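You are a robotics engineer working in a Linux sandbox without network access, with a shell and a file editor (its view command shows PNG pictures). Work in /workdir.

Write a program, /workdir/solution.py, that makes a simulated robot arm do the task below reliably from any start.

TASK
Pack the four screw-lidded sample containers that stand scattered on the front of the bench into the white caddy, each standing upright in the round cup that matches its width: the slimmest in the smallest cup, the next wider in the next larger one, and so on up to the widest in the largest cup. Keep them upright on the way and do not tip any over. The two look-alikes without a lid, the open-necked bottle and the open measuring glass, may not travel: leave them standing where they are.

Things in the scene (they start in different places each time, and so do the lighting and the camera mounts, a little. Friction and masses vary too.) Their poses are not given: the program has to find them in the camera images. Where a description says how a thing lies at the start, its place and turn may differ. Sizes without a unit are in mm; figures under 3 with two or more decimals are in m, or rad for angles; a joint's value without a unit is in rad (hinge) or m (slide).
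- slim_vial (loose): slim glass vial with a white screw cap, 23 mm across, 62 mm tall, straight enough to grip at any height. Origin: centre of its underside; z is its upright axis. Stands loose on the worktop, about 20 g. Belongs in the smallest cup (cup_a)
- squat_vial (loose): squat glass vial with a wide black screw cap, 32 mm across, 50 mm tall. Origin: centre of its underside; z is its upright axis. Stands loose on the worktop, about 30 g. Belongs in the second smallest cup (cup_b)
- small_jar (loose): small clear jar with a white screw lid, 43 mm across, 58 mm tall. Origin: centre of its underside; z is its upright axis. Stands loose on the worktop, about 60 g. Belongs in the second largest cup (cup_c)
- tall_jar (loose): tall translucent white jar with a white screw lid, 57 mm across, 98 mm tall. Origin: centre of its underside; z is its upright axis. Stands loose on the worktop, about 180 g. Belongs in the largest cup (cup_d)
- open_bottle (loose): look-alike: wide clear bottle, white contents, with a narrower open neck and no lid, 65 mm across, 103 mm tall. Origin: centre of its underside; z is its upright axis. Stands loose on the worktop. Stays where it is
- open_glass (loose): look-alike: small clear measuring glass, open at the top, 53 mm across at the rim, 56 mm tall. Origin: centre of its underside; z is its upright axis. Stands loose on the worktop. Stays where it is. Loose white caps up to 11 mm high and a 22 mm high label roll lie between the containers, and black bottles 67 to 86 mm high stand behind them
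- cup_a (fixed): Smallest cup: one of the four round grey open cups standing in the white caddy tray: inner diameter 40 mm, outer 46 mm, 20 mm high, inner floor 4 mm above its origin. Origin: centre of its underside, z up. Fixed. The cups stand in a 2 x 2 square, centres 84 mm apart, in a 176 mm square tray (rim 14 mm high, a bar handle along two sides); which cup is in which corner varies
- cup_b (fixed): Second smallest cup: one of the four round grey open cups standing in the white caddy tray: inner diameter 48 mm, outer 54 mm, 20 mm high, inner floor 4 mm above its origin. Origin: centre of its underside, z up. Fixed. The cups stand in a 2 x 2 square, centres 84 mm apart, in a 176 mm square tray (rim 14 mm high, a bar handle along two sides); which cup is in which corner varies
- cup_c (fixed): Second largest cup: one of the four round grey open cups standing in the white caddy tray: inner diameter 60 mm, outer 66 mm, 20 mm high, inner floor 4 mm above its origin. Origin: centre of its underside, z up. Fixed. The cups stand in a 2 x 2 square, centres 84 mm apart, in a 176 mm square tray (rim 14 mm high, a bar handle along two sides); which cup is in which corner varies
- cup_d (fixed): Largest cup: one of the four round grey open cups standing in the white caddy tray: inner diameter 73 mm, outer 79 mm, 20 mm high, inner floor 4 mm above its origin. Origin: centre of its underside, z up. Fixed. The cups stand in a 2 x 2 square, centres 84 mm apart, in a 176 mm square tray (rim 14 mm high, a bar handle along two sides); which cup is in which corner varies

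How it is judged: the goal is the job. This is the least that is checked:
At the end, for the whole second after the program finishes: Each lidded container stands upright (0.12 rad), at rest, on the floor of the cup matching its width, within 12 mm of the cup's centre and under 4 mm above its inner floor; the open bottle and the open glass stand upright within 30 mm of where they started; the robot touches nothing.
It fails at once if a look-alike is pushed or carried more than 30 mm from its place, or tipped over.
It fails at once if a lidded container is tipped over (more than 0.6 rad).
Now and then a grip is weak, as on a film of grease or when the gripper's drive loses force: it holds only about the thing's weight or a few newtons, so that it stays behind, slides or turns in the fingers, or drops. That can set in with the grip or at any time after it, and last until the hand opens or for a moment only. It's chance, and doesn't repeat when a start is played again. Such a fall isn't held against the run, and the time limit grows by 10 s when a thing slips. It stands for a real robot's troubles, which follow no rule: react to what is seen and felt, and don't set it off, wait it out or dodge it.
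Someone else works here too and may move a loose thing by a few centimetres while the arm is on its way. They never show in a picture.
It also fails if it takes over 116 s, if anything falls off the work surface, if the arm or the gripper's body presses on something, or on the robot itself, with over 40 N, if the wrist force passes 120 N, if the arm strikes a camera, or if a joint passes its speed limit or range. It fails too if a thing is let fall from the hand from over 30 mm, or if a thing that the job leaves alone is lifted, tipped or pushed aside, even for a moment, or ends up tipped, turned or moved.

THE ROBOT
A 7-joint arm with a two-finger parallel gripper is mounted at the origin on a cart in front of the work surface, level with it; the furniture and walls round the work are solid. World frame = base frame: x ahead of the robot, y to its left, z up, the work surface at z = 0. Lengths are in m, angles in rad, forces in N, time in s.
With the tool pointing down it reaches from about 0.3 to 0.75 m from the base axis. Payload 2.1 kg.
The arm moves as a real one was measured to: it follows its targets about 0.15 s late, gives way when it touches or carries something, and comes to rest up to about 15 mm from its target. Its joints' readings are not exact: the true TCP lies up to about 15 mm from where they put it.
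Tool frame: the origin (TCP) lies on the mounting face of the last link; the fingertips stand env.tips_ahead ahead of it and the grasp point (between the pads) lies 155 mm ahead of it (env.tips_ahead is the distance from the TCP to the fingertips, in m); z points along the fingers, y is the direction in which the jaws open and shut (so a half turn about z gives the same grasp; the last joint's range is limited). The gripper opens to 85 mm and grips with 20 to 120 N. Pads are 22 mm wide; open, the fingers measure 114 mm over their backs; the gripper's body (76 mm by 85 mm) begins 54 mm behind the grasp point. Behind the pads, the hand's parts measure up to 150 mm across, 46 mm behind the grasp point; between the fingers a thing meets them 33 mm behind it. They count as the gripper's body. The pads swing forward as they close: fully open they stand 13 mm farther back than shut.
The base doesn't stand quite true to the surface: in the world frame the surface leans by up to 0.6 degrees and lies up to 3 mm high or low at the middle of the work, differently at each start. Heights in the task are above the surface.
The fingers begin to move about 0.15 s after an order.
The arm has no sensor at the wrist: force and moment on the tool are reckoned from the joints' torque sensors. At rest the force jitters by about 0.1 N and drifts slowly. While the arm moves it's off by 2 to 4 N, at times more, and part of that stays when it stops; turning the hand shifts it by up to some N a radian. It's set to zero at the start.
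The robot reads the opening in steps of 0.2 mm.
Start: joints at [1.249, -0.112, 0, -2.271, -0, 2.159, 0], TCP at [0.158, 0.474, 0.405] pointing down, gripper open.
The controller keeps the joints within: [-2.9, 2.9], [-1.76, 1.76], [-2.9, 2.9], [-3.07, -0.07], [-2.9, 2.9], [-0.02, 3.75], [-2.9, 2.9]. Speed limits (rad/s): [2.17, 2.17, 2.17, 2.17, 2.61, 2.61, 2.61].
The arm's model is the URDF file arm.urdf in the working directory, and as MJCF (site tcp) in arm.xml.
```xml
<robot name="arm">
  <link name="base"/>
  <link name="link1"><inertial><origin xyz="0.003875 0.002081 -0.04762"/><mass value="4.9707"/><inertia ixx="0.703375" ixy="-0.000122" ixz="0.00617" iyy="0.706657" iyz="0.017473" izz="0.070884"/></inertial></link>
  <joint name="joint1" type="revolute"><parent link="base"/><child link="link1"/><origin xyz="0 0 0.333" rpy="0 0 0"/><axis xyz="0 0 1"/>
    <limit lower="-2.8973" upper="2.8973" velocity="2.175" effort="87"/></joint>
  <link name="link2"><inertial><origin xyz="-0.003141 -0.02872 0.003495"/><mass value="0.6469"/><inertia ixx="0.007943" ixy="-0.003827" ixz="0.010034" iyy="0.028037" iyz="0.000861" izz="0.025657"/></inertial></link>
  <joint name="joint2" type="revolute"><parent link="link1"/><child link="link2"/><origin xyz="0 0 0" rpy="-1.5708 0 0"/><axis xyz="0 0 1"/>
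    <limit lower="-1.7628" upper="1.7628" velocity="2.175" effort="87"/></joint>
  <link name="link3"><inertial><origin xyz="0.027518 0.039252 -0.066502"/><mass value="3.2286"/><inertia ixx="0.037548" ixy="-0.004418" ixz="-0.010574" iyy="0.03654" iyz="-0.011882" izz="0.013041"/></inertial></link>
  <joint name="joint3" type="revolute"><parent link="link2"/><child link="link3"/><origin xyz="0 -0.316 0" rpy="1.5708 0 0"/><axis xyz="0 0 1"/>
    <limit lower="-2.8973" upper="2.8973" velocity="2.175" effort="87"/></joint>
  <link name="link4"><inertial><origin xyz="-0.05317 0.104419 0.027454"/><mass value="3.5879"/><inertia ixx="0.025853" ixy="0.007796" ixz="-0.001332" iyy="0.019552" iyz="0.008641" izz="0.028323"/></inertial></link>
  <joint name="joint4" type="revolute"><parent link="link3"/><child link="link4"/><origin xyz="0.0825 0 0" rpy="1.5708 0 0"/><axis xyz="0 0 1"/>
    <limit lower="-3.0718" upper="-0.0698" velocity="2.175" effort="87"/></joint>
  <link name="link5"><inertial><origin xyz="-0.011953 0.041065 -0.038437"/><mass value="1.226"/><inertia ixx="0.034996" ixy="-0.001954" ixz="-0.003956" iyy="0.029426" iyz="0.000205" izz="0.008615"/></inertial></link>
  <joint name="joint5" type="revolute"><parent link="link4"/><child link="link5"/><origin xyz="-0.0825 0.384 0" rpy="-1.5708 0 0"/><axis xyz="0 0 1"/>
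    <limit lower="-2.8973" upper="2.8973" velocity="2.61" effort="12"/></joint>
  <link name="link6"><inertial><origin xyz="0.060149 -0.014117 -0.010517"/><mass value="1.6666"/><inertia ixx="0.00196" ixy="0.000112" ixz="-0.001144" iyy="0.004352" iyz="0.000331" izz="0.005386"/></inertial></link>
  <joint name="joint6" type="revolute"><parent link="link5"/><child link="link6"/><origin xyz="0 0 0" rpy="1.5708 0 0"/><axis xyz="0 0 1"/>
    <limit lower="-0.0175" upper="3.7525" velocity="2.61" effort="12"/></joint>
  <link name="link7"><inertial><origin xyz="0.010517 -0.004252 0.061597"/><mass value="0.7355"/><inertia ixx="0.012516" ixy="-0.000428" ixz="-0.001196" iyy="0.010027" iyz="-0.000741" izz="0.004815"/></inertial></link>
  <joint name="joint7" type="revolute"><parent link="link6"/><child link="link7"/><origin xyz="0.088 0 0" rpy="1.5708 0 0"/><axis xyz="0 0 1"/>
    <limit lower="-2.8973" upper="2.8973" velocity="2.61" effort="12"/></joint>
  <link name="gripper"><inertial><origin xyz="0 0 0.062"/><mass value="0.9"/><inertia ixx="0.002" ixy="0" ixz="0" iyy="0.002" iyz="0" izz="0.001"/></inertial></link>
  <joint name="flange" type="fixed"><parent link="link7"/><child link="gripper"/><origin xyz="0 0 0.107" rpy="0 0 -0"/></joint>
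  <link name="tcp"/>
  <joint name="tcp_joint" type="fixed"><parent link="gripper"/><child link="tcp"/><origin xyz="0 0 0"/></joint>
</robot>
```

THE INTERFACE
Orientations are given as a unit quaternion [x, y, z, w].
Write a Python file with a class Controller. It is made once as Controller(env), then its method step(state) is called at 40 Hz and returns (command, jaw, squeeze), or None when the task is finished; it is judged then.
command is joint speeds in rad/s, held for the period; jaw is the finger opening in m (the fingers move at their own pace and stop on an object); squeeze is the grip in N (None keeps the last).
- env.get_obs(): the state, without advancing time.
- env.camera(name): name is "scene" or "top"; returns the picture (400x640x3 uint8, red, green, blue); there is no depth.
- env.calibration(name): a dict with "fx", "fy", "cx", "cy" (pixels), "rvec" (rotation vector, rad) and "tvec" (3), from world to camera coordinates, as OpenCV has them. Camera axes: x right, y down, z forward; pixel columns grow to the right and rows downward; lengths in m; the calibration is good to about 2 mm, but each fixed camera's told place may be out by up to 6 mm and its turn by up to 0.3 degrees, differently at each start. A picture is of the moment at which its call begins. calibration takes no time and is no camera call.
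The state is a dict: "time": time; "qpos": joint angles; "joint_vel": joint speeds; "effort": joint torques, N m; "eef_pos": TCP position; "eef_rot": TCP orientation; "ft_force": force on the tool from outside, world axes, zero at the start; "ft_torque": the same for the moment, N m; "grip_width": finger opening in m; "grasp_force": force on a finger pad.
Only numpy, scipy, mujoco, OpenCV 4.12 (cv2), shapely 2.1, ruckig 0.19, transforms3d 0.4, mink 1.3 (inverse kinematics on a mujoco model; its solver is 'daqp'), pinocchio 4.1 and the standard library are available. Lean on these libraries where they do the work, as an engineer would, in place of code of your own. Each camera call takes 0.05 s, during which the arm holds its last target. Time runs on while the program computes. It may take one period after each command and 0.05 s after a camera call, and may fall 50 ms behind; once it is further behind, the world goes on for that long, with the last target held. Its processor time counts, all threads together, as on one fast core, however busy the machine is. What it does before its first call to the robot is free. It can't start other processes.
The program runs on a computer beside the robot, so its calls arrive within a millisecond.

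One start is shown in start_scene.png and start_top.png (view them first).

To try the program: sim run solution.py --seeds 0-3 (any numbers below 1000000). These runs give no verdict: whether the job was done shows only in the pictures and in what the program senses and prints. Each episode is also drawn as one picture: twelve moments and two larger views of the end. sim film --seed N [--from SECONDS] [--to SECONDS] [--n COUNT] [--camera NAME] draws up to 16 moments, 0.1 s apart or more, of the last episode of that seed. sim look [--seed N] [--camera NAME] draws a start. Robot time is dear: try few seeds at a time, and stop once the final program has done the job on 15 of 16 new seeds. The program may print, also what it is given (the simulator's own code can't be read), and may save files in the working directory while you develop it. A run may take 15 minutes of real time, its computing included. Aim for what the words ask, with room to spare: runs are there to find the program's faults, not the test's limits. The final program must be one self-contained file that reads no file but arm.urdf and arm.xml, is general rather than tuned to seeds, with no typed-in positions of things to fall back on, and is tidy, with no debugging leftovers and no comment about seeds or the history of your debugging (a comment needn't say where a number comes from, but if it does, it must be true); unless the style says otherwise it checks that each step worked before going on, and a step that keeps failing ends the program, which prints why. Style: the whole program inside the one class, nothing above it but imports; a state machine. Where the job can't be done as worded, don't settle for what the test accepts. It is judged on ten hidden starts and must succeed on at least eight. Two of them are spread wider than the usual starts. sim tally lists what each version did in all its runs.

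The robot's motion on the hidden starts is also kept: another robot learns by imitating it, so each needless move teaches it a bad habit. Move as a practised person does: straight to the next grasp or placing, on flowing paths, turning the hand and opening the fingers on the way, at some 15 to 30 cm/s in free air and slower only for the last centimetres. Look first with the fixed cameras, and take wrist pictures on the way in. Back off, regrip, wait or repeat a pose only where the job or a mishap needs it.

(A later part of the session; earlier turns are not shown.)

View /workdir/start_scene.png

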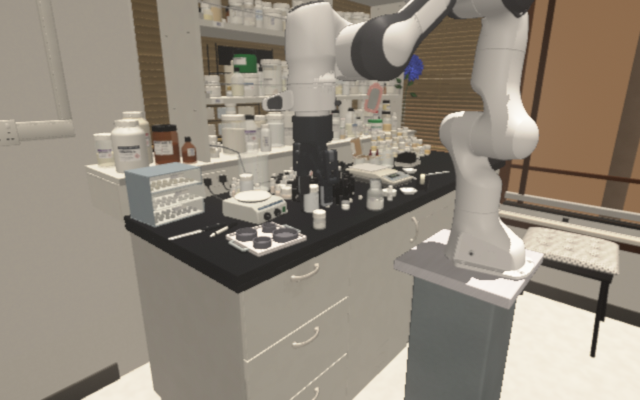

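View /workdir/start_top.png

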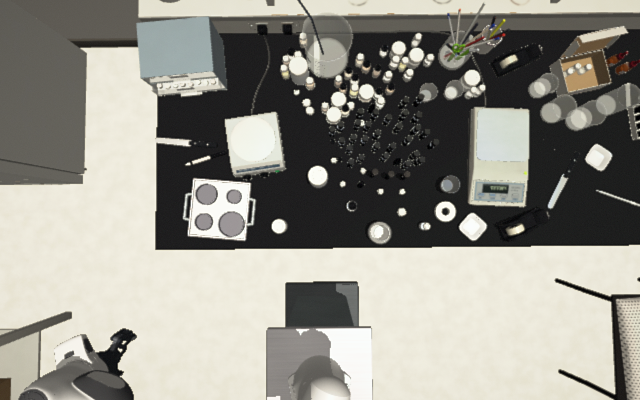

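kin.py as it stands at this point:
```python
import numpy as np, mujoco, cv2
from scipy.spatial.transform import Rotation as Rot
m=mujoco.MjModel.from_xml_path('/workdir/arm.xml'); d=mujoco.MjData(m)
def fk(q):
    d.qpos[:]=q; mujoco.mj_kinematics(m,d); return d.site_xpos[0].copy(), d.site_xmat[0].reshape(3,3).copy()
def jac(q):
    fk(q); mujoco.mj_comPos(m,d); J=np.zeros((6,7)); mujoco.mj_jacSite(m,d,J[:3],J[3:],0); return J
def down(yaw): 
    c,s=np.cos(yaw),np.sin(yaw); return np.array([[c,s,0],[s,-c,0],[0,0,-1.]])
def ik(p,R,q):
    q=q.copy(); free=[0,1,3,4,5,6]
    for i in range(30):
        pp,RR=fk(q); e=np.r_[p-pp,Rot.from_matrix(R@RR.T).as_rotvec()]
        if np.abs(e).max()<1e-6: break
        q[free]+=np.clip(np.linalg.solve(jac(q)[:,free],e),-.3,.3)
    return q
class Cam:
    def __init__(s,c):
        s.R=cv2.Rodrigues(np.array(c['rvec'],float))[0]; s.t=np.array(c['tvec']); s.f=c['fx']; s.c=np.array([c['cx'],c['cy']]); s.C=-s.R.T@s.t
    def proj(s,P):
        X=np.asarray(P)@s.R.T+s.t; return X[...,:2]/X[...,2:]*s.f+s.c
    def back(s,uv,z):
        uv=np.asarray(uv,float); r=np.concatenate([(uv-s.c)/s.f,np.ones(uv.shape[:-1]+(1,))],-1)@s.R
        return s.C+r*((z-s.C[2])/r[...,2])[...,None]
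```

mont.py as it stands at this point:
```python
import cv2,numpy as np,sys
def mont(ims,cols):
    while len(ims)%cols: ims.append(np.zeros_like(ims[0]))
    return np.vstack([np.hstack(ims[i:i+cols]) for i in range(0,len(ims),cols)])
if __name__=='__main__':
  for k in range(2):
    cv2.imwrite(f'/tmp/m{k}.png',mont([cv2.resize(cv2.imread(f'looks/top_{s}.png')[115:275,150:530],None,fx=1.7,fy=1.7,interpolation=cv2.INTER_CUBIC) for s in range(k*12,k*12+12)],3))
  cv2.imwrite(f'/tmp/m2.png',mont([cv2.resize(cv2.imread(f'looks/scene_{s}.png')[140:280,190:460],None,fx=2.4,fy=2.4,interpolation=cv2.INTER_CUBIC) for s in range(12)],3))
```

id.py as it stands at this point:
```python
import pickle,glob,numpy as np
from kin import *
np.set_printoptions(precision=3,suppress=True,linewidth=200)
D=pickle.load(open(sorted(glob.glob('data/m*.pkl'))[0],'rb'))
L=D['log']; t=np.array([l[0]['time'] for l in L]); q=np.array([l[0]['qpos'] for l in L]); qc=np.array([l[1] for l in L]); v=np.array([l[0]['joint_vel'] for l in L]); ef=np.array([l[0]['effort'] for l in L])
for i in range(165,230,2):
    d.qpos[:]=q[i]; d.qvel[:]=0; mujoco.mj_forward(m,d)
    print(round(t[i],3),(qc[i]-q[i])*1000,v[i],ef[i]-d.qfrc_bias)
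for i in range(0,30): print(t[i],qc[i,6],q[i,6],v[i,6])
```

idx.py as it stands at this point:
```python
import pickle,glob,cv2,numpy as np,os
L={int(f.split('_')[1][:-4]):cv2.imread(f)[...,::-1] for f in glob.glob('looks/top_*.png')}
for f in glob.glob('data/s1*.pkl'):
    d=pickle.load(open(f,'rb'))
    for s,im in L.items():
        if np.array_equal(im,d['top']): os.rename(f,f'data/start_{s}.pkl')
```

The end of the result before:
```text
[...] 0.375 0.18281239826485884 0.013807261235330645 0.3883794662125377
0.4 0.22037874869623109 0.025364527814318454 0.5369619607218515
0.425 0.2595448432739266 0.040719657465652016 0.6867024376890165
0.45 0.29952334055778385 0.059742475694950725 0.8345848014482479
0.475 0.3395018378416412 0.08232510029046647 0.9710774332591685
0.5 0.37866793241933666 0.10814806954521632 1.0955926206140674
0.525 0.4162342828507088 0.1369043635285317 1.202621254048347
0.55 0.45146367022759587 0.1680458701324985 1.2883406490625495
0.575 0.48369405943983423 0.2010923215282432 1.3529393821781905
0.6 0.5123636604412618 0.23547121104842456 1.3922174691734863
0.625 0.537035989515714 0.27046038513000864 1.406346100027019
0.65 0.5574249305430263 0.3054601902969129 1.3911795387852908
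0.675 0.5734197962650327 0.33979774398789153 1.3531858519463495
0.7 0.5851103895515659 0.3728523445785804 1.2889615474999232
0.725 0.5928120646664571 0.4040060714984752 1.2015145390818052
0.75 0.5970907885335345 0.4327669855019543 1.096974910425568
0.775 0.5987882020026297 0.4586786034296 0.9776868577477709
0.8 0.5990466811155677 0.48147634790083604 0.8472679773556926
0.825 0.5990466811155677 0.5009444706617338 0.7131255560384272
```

```bash
cd /workdir; cat > id2.py <<'E'
import pickle,glob,numpy as np
from kin import *
from scipy.optimize import least_squares
np.set_printoptions(precision=3,suppress=True,linewidth=200)
D=pickle.load(open(sorted(glob.glob('data/m*.pkl'))[0],'rb'))
L=D['log']; t=np.array([l[0]['time'] for l in L]); q=np.array([l[0]['qpos'] for l in L]); qc=np.array([l[1] for l in L]); v=np.array([l[0]['joint_vel'] for l in L])
a=np.gradient(v,t,axis=0)
Js=np.array([jac(x) for x in q]); tau=[]
for i in range(len(t)):
    d.qpos[:]=q[i]; d.qvel[:]=0; d.qacc[:]=0; mujoco.mj_inverse(m,d); g=d.qfrc_inverse.copy()
    d.qvel[:]=v[i]; d.qacc[:]=a[i]; mujoco.mj_inverse(m,d); tau.append(d.qfrc_inverse-g)
tau=np.array(tau); mv=np.abs(v)>0.02
x0=np.r_[40,30,50,25,35,25,10, 4,6,5,5,3,2,1, 400,15,37,2, np.ones(7)*.7, np.zeros(7),0.03]
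def res(x):
    e=np.stack([np.interp(t-x[-1],t,qc[:,j]) for j in range(7)],1)-q
    W=np.repeat(x[14:16],3); Wd=np.repeat(x[16:18],3)
    T=x[:7]*e-x[7:14]*v+np.einsum('nij,ni->nj',Js,W*np.einsum('nij,nj->ni',Js,e)-Wd*np.einsum('nij,nj->ni',Js,v))
    r=T-tau-x[18:25]*np.sign(v)-x[25:32]
    return np.r_[r[mv],(x[:18]/x0[:18]-1)*3,x[25:32]*.5]
r=least_squares(res,x0,loss='soft_l1',f_scale=.2,x_scale='jac'); x=r.x
print(x[:7],x[7:14],x[14:18],x[18:25],x[25:32],x[-1],np.std(r.fun),mv.sum(0),sep='\n')
E
python id2.py
cat > v2.py <<'E'
import pickle,cv2,numpy as np
from kin import *; from mont import mont
# hand-picked rough spots for a close look
import sys
ims=[]
for s in [0,2,6,11,20,23]:
    d=pickle.load(open(f'data/start_{s}.pkl','rb')); ims.append(cv2.resize(d['top'][150:255,255:470,::-1],None,fx=4.5,fy=4.5,interpolation=cv2.INTER_NEAREST))
cv2.imwrite('/tmp/a.png',mont(ims,2))
E
python v2.py
```

View /tmp/a.png

```text
[41.093 26.06  50.197 21.191 35.    24.806  8.45 ]
[5.058 6.517 4.999 4.903 3.    2.112 0.924]
[738.794  13.838  31.936   1.652]
[  0.912   0.939   0.96    0.847 315.856   0.978   0.425]
[ 0.    -1.072 -0.149  0.805 -0.    -0.     0.06 ]
0.07260159016475383
0.10908040892372162
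[239 141  24 160   0 107 577]
```

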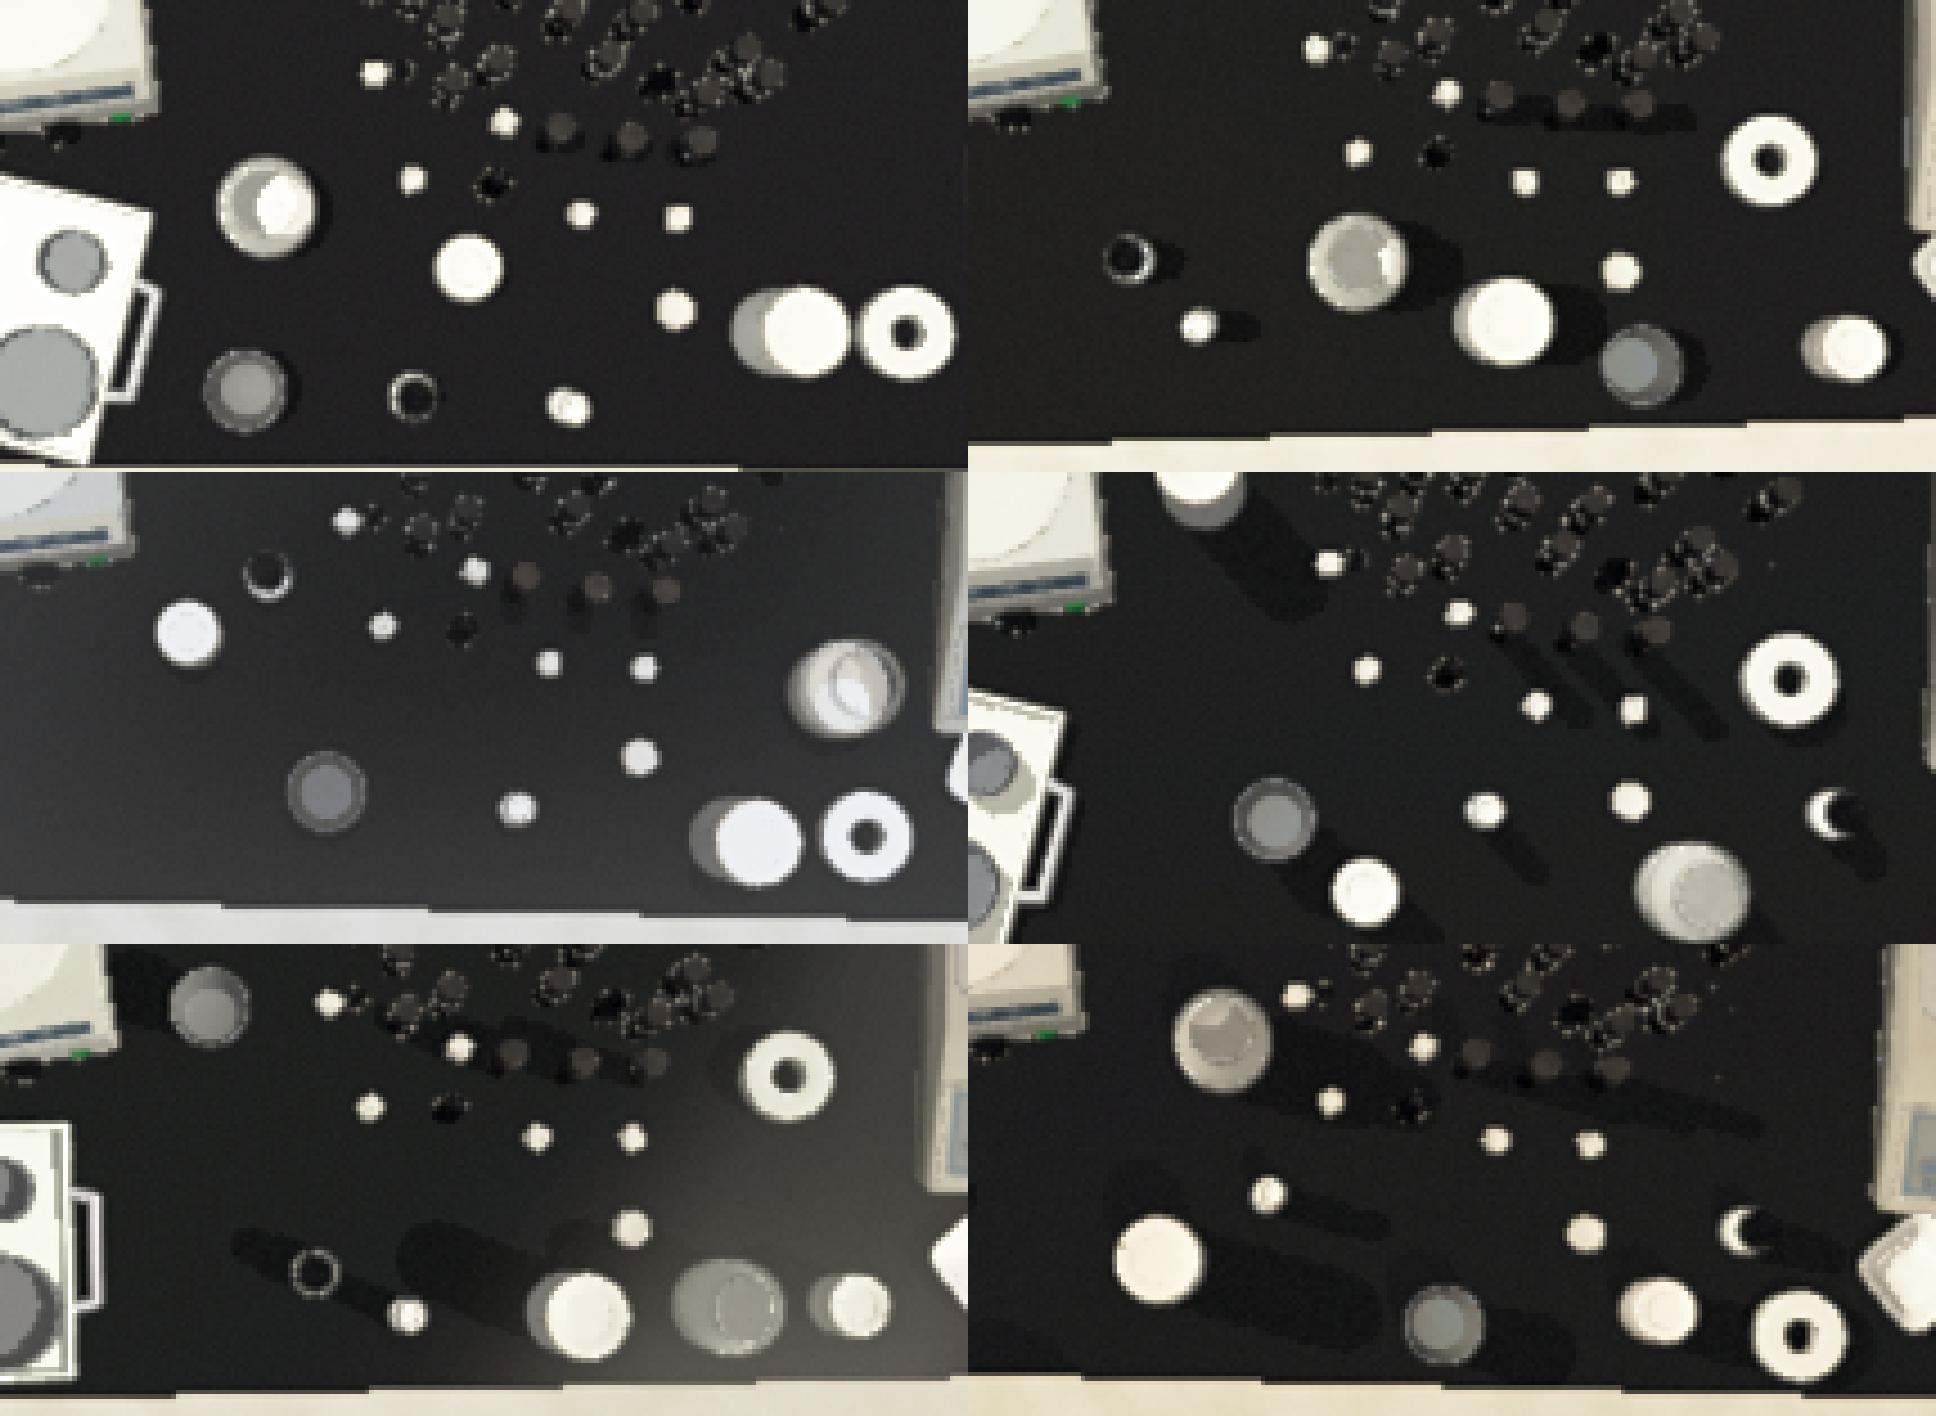

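```bash
cd /workdir; cat > cov.py <<'E'
import pickle,numpy as np
from kin import *
np.set_printoptions(precision=2,suppress=True,linewidth=200)
D=pickle.load(open('data/start_0.pkl','rb')); C={n:Cam(D['c'+n]) for n in ['top','scene']}
q0=np.array([1.249,-0.112,0,-2.271,0,2.159,0])
sig=np.r_[np.ones(7)*.007,[.003]*3,[.003]*3,[.003]*3,[.003]*3,.002,.006,.006,np.ones(8)*.05]
def proj(x,n,P):
    o=7 if n=='top' else 13; c=C[n]; P=Rot.from_rotvec(x[o+3:o+6]).apply(P-c.C-x[o:o+3])+c.C; return c.proj(P)
objs=np.array([[.45,.3,0],[.5,-.05,0.03],[.42,-.3,0.03],[.45,.1,.03]])
def obj(x,i):
    p=objs[i].copy(); p[:2]+=x[22+2*i:24+2*i]; p[2]+=x[19]+x[20]*(p[0]-.45)+x[21]*p[1]; return p
def pt(x,q,z,y=0): p,R=fk(q+x[:7]); return p+R[:,2]*z+R[:,1]*y
def Q(p): return ik(np.array(p),down(0),q0)
def H(f):
    x=np.zeros(30); return np.array([(f(x+1e-5*e)-f(x))/1e-5 for e in np.eye(30)]).T
def run(name,ms):
    I=np.diag(1/sig**2)
    for f,s in ms: h=H(f); I+=h.T@h/s**2
    P=np.linalg.inv(I); out=[]
    for i in range(4):
        q=Q(objs[i]+[0,0,.18]); h=H(lambda x:pt(x,q,.155)-obj(x,i)); out.append(np.sqrt(np.diag(h@P@h.T))*1000)
    print(name,*out)
base=[(lambda x,i=i:proj(x,'top',obj(x,i)),.2) for i in range(4)]
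tray=[(lambda x:proj(x,'scene',obj(x,0)),.25)]
ties=[(lambda x,i=i:proj(x,'scene',obj(x,i)),.4) for i in (1,2,3)]
qs=[Q([.3,.35,.37]),Q([.42,.2,.33]),Q([.45,.1,.27])]
cap=[(lambda x,q=q:proj(x,'top',pt(x,q,-.19)),.25) for q in qs]
gb=[(lambda x,q=q:proj(x,'scene',pt(x,q,0.02)),.35) for q in [q0]+qs[1:]]
fing=[(lambda x:proj(x,'top',pt(x,q0,.12,.05)),.4)]
pad=[(lambda x:proj(x,'scene',pt(x,q0,.14)),.4)]
run('none',base); run('cap',base+cap); run('cap+gb+tray',base+cap+gb+tray); run('+ties',base+cap+gb+tray+ties); run('+fing',base+cap+gb+tray+ties+fing); run('+fing noties',base+cap+gb+tray+fing);run('+pad',base+cap+gb+tray+ties+pad)
more=[Q([.45,.3,.22]),Q([.5,-.05,.25]),Q([.42,-.3,.25])]
mm=[(lambda x,q=q:proj(x,'top',pt(x,q,-.19)),.25) for q in more]+[(lambda x,q=q:proj(x,'scene',pt(x,q,0.02)),.35) for q in more]
run('more',base+cap+gb+tray+mm);run('more+ties',base+cap+gb+tray+ties+mm); run('more+ties+fing',base+cap+gb+tray+ties+mm+fing)
E
python cov.py
```

```text
none [7.24 7.6  5.25] [6.85 7.2  4.76] [7.05 7.3  5.16] [6.9  6.88 4.51]
cap [4.18 2.36 4.37] [3.88 1.99 3.82] [3.3  2.77 4.27] [4.07 1.76 3.64]
cap+gb+tray [1.99 1.6  1.46] [2.15 1.78 2.01] [2.11 2.38 3.1 ] [2.11 1.49 1.43]
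+ties [1.83 1.51 1.42] [1.9  1.71 1.3 ] [1.82 2.36 1.74] [1.85 1.41 1.14]
+fing [1.35 1.13 1.39] [1.63 1.49 1.29] [1.74 2.13 1.74] [1.48 1.17 1.12]
+fing noties [1.43 1.16 1.44] [1.8  1.52 1.96] [1.97 2.15 3.05] [1.64 1.22 1.4 ]
+pad [1.55 1.48 1.34] [1.7  1.63 1.27] [1.75 2.17 1.72] [1.6  1.39 1.1 ]
more [1.7 1.4 1.2] [1.86 1.47 1.85] [1.76 1.88 2.93] [1.84 1.27 1.28]
more+ties [1.62 1.32 1.16] [1.65 1.39 1.06] [1.49 1.85 1.49] [1.65 1.17 0.93]
more+ties+fing [1.19 0.97 1.12] [1.35 1.09 1.05] [1.35 1.52 1.49] [1.28 0.91 0.9 ]
```

```bash
cd /workdir; cat > vis.py <<'E'
import numpy as np, cv2, pickle, itertools, time
from kin import Cam
from scipy.special import expit
# stack of (r0,z0,r1,z1), face (r,z), body range, face range
K={
'slim':dict(st=[(.0115,0,.0115,.045),(.009,.05,.009,.062)],face=(.009,.062),body=(.35,.9),top=(.75,1.1)),
'squat':dict(st=[(.016,0,.016,.03)],face=(.014,.05),body=(.3,1.),top=(-.1,.05)),
'small':dict(st=[(.0215,0,.0215,.058)],face=(.0215,.058),body=(.15,.8),top=(.75,1.1)),
'tall':dict(st=[(.0285,0,.0285,.085)],face=(.0275,.098),body=(.15,.8),top=(.75,1.1)),
'bottle':dict(st=[(.0325,0,.0325,.06)],face=(.019,.103),body=(.25,.9),top=(.25,1.)),
'glass':dict(st=[(.019,0,.0265,.056)],face=(.017,.01),body=(.08,.35),top=(.2,.6)),
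'roll':dict(st=[(.031,0,.031,.022)],face=(.011,.015),body=(.75,1.1),top=(-.1,.15)),
}
def cover(C,P,c,r0,z0,r1,z1):
    k0,k1=C[2]/(C[2]-z0),C[2]/(C[2]-z1); o=c-C[:2]
    a=C[:2]+o*k0; ab=o*(k1-k0); dx=P[...,0]-a[0]; dy=P[...,1]-a[1]; L=np.hypot(*ab)+1e-9
    dr=r1*k1-r0*k0
    al=(dx*ab[0]+dy*ab[1])/L; ac=np.abs(dx*ab[1]-dy*ab[0])/L
    s=np.clip(dr/L,-.999,.999); t=np.clip((al+ac*s/np.sqrt(1-s*s))/L,0,1)
    return expit((r0*k0+t*dr-np.hypot(al-t*L,ac))/.0011)
def layers(C,P,c,k):
    r,z=k['face']; f=cover(C,P,c,r,z,r,z); b=np.max([cover(C,P,c,*s) for s in k['st']],0)
    return b*(1-f),f
def fg(img):
    g=img.astype(np.float32).mean(2); 
    bg=cv2.blur(cv2.morphologyEx(cv2.medianBlur(g,5),cv2.MORPH_OPEN,np.ones((41,41),np.uint8)),(15,15))
    return g,bg
def fit(cam,F,k,c):
    h=k['face'][1]; R=max(s[2] for s in k['st'])
    u=cam.proj(np.r_[c,h/2]).round().astype(int); n=int(R/.003+9)
    uv=np.stack(np.meshgrid(np.arange(u[0]-n,u[0]+n+1),np.arange(u[1]-n,u[1]+n+1)),-1).reshape(-1,2)
    P=cam.back(uv,0); m=cover(cam.C,P,c,R+.007,0,R+.007,max(h,k['st'][-1][3]))>.5; P=P[m]; y=F[uv[m,1],uv[m,0]]
    lo,hi=np.array([k['body'],k['top']]).T; lv=(lo+hi)/2; c=c.copy(); w=np.ones(len(y))
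    for i in range(5):
        A=np.stack(layers(cam.C,P,c,k),1); Aw=A*w[:,None]
        lv=np.clip(np.linalg.solve(Aw.T@A+.3*np.eye(2),Aw.T@y+.15*(lo+hi)),lo,hi); mo=A@lv; r=y-mo
        w=1/(1+(r/.3)**2)
        if i==4: break
        J=np.stack([(np.stack(layers(cam.C,P,c+e,k),1)@lv-mo)/3e-4 for e in np.eye(2)*3e-4],1); Jw=J*w[:,None]
        c+=np.clip(np.linalg.solve(Jw.T@J+1e2*np.eye(2),Jw.T@r),-.003,.003)
    return np.sqrt((w*r*r).sum()/(mo*mo).sum()),c,lv
def peaks(cam,F,k,c,reach):
    h=k['face'][1]; R=max(s[2] for s in k['st'])
    u=cam.proj(np.r_[c,h/2]).round().astype(int); n=int(R/.003+5); e=int(reach/.003)
    uv=np.stack(np.meshgrid(np.arange(u[0]-n,u[0]+n+1),np.arange(u[1]-n,u[1]+n+1)),-1)
    b,f=layers(cam.C,cam.back(uv,0),c,k); T=(b*np.mean(k['body'])+f*np.mean(k['top'])).astype(np.float32)
    S=cv2.matchTemplate(F[u[1]-n-e:u[1]+n+e+1,u[0]-n-e:u[0]+n+e+1],T,cv2.TM_SQDIFF)/(T*T).sum()
    ys,xs=np.nonzero((S==cv2.erode(S,np.ones((7,7))))&(S<.9))
    return [(S[y,x],cam.back(cam.proj(np.r_[c,h/2])+[x-e,y-e],h/2)[:2]) for y,x in zip(ys,xs)]
def survey(cam,img):
    g,bg=fg(img); white=np.percentile(g[130:260,170:500],96); F=((g-bg)/np.maximum(white-bg,60)).astype(np.float32); out={}
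    for n,k in K.items():
        ps=sorted([p for x in (.41,.56) for y in np.arange(-.45,.31,.15) for p in peaks(cam,F,k,np.array([x,y]),.085)],key=lambda p:p[0]); keep=[]
        for s,c in ps:
            if all(np.hypot(*(c-o))>.012 for o in keep): keep.append(c)
        out[n]=sorted([fit(cam,F,k,c) for c in keep[:9 if n=='slim' else 5]],key=lambda r:r[0])
    return out,F
if __name__=='__main__':
    from mont import mont
    np.set_printoptions(precision=3,suppress=True,linewidth=200); ims=[]; R={}
    for s in range(24):
        d=pickle.load(open(f'data/start_{s}.pkl','rb')); cam=Cam(d['ctop']); t=time.process_time(); out,F=survey(cam,d['top']); R[s]=out
        print(s,round(time.process_time()-t,2),' | '.join(n+' '+' '.join(f'{r[0]:.2f}' for r in v[:3]) for n,v in out.items()))
        im=cv2.resize(d['top'][125:275,240:500,::-1],None,fx=1.85,fy=1.85)
        for n,v in out.items():
            if v: u=(cam.proj(np.r_[v[0][1],K[n]['face'][1]])-[240,125]+.5)*1.85; cv2.putText(im,n,tuple(u.astype(int)),0,.5,(0,0,255),1)
        ims.append(im)
    cv2.imwrite('/tmp/a.png',mont(ims,4)); pickle.dump(R,open('data/surv.pkl','wb'))
E
python vis.py
```

View /tmp/a.png

```text
0 0.19 slim 0.01 0.01 0.01 | squat  | small 0.01 0.01 0.01 | tall 0.01 0.01 0.01 | bottle 0.01 0.01 0.06 | glass 0.32 0.46 0.52 | roll 0.49 0.56 0.59
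1 0.12 slim 0.01 0.01 0.01 | squat  | small 0.01 0.01 0.01 | tall 0.01 0.01 0.01 | bottle 0.01 0.01 0.06 | glass 0.32 0.39 0.53 | roll 1.25 1.26 1.27
2 0.11 slim 0.01 0.01 0.01 | squat  | small 0.01 0.01 0.01 | tall 0.01 0.01 0.04 | bottle 0.01 0.05 0.07 | glass 0.19 0.30 0.44 | roll 0.47 0.66 0.72
3 0.12 slim 0.01 0.01 0.01 | squat  | small 0.01 0.01 0.01 | tall 0.01 0.01 0.01 | bottle 0.01 0.01 0.02 | glass 0.29 0.42 0.54 | roll 0.87 1.23 1.31
4 0.11 slim 0.01 0.01 0.01 | squat  | small 0.01 0.01 0.01 | tall 0.01 0.01 0.01 | bottle 0.01 0.01 0.07 | glass 0.35 0.51 0.60 | roll 1.09 1.21 1.25
5 0.11 slim 0.00 0.00 0.01 | squat  | small 0.00 0.01 0.02 | tall 0.01 0.02 0.02 | bottle 0.05 0.06 0.26 | glass 0.31 0.54 0.65 | roll 0.52 0.97 0.97
6 0.11 slim 0.01 0.01 0.01 | squat 3.45 | small 0.01 0.01 0.02 | tall 0.01 0.02 0.02 | bottle 0.01 0.02 0.06 | glass 0.30 0.50 0.62 | roll 0.49
7 0.13 slim 0.00 0.01 0.01 | squat  | small 0.01 0.01 0.01 | tall 0.01 0.01 0.02 | bottle 0.01 0.07 0.08 | glass 0.34 0.54 0.60 | roll 1.27 1.32 1.34
8 0.11 slim 0.00 0.00 0.00 | squat  | small 0.01 0.01 0.01 | tall 0.01 0.01 0.01 | bottle 0.06 0.06 0.24 | glass 0.32 0.42 0.56 | roll 0.92 0.99 0.99
9 0.12 slim 0.00 0.01 0.01 | squat  | small 0.01 0.01 0.01 | tall 0.01 0.01 0.01 | bottle 0.01 0.05 0.07 | glass 0.38 0.53 0.63 | roll 0.53 0.68 1.05
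10 0.11 slim 0.01 0.01 0.01 | squat 3.19 3.19 | small 0.01 0.01 0.01 | tall 0.01 0.02 0.03 | bottle 0.06 0.06 0.30 | glass 0.27 0.56 0.61 | roll 0.47 0.57 4.54
11 0.11 slim 0.01 0.01 0.01 | squat  | small 0.01 0.01 0.01 | tall 0.01 0.01 0.03 | bottle 0.01 0.06 0.06 | glass 0.41 0.41 0.43 | roll 0.90 0.92 0.97
12 0.11 slim 0.00 0.01 0.01 | squat  | small 0.01 0.01 0.01 | tall 0.01 0.02 0.02 | bottle 0.01 0.05 0.06 | glass 0.38 0.54 0.58 | roll 1.08 1.12 1.17
13 0.12 slim 0.01 0.01 0.01 | squat  | small 0.01 0.01 0.01 | tall 0.01 0.01 0.02 | bottle 0.01 0.06 0.07 | glass 0.35 0.43 0.58 | roll 0.48 0.57 1.81
14 0.13 slim 0.01 0.01 0.01 | squat  | small 0.01 0.01 0.01 | tall 0.01 0.01 0.01 | bottle 0.01 0.07 0.07 | glass 0.30 0.55 0.59 | roll 1.00 1.06 1.09
15 0.11 slim 0.00 0.01 0.01 | squat 6.60 | small 0.01 0.01 0.01 | tall 0.01 0.01 0.02 | bottle 0.04 0.07 0.30 | glass 0.37 0.44 0.56 | roll 0.97 2.44
16 0.13 slim 0.01 0.01 0.01 | squat  | small 0.01 0.01 0.01 | tall 0.01 0.01 0.01 | bottle 0.01 0.01 0.02 | glass 0.31 0.53 0.59 | roll 1.05 1.17 1.34
17 0.11 slim 0.01 0.01 0.01 | squat 3.78 | small 0.01 0.01 0.02 | tall 0.01 0.02 0.02 | bottle 0.01 0.02 0.06 | glass 0.28 0.48 0.58 | roll 1.38
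18 0.11 slim 0.01 0.01 0.01 | squat  | small 0.01 0.01 0.01 | tall 0.01 0.01 0.01 | bottle 0.01 0.05 0.08 | glass 0.27 0.41 0.53 | roll 1.32 1.37 1.49
19 0.1 slim 0.01 0.01 0.01 | squat 3.65 | small 0.01 0.01 0.01 | tall 0.01 0.01 0.01 | bottle 0.01 0.05 0.06 | glass 0.27 0.55 0.58 | roll 0.45 0.59
20 0.12 slim 0.00 0.01 0.01 | squat  | small 0.01 0.02 0.02 | tall 0.01 0.01 0.02 | bottle 0.05 0.06 0.33 | glass 0.31 0.36 0.48 | roll 0.49 0.64 1.02
21 0.11 slim 0.00 0.01 0.01 | squat  | small 0.01 0.01 0.01 | tall 0.01 0.01 0.01 | bottle 0.01 0.04 0.07 | glass 0.39 0.53 0.61 | roll 0.53 0.58 0.68
22 0.13 slim 0.00 0.01 0.01 | squat  | small 0.01 0.01 0.01 | tall 0.01 0.01 0.01 | bottle 0.01 0.05 0.07 | glass 0.38 0.42 0.51 | roll 1.22 1.23 1.23
23 0.12 slim 0.01 0.01 0.01 | squat  | small 0.01 0.01 0.02 | tall 0.01 0.01 0.02 | bottle 0.01 0.06 0.06 | glass 0.33 0.35 0.42 | roll 0.23 0.24 0.30
```

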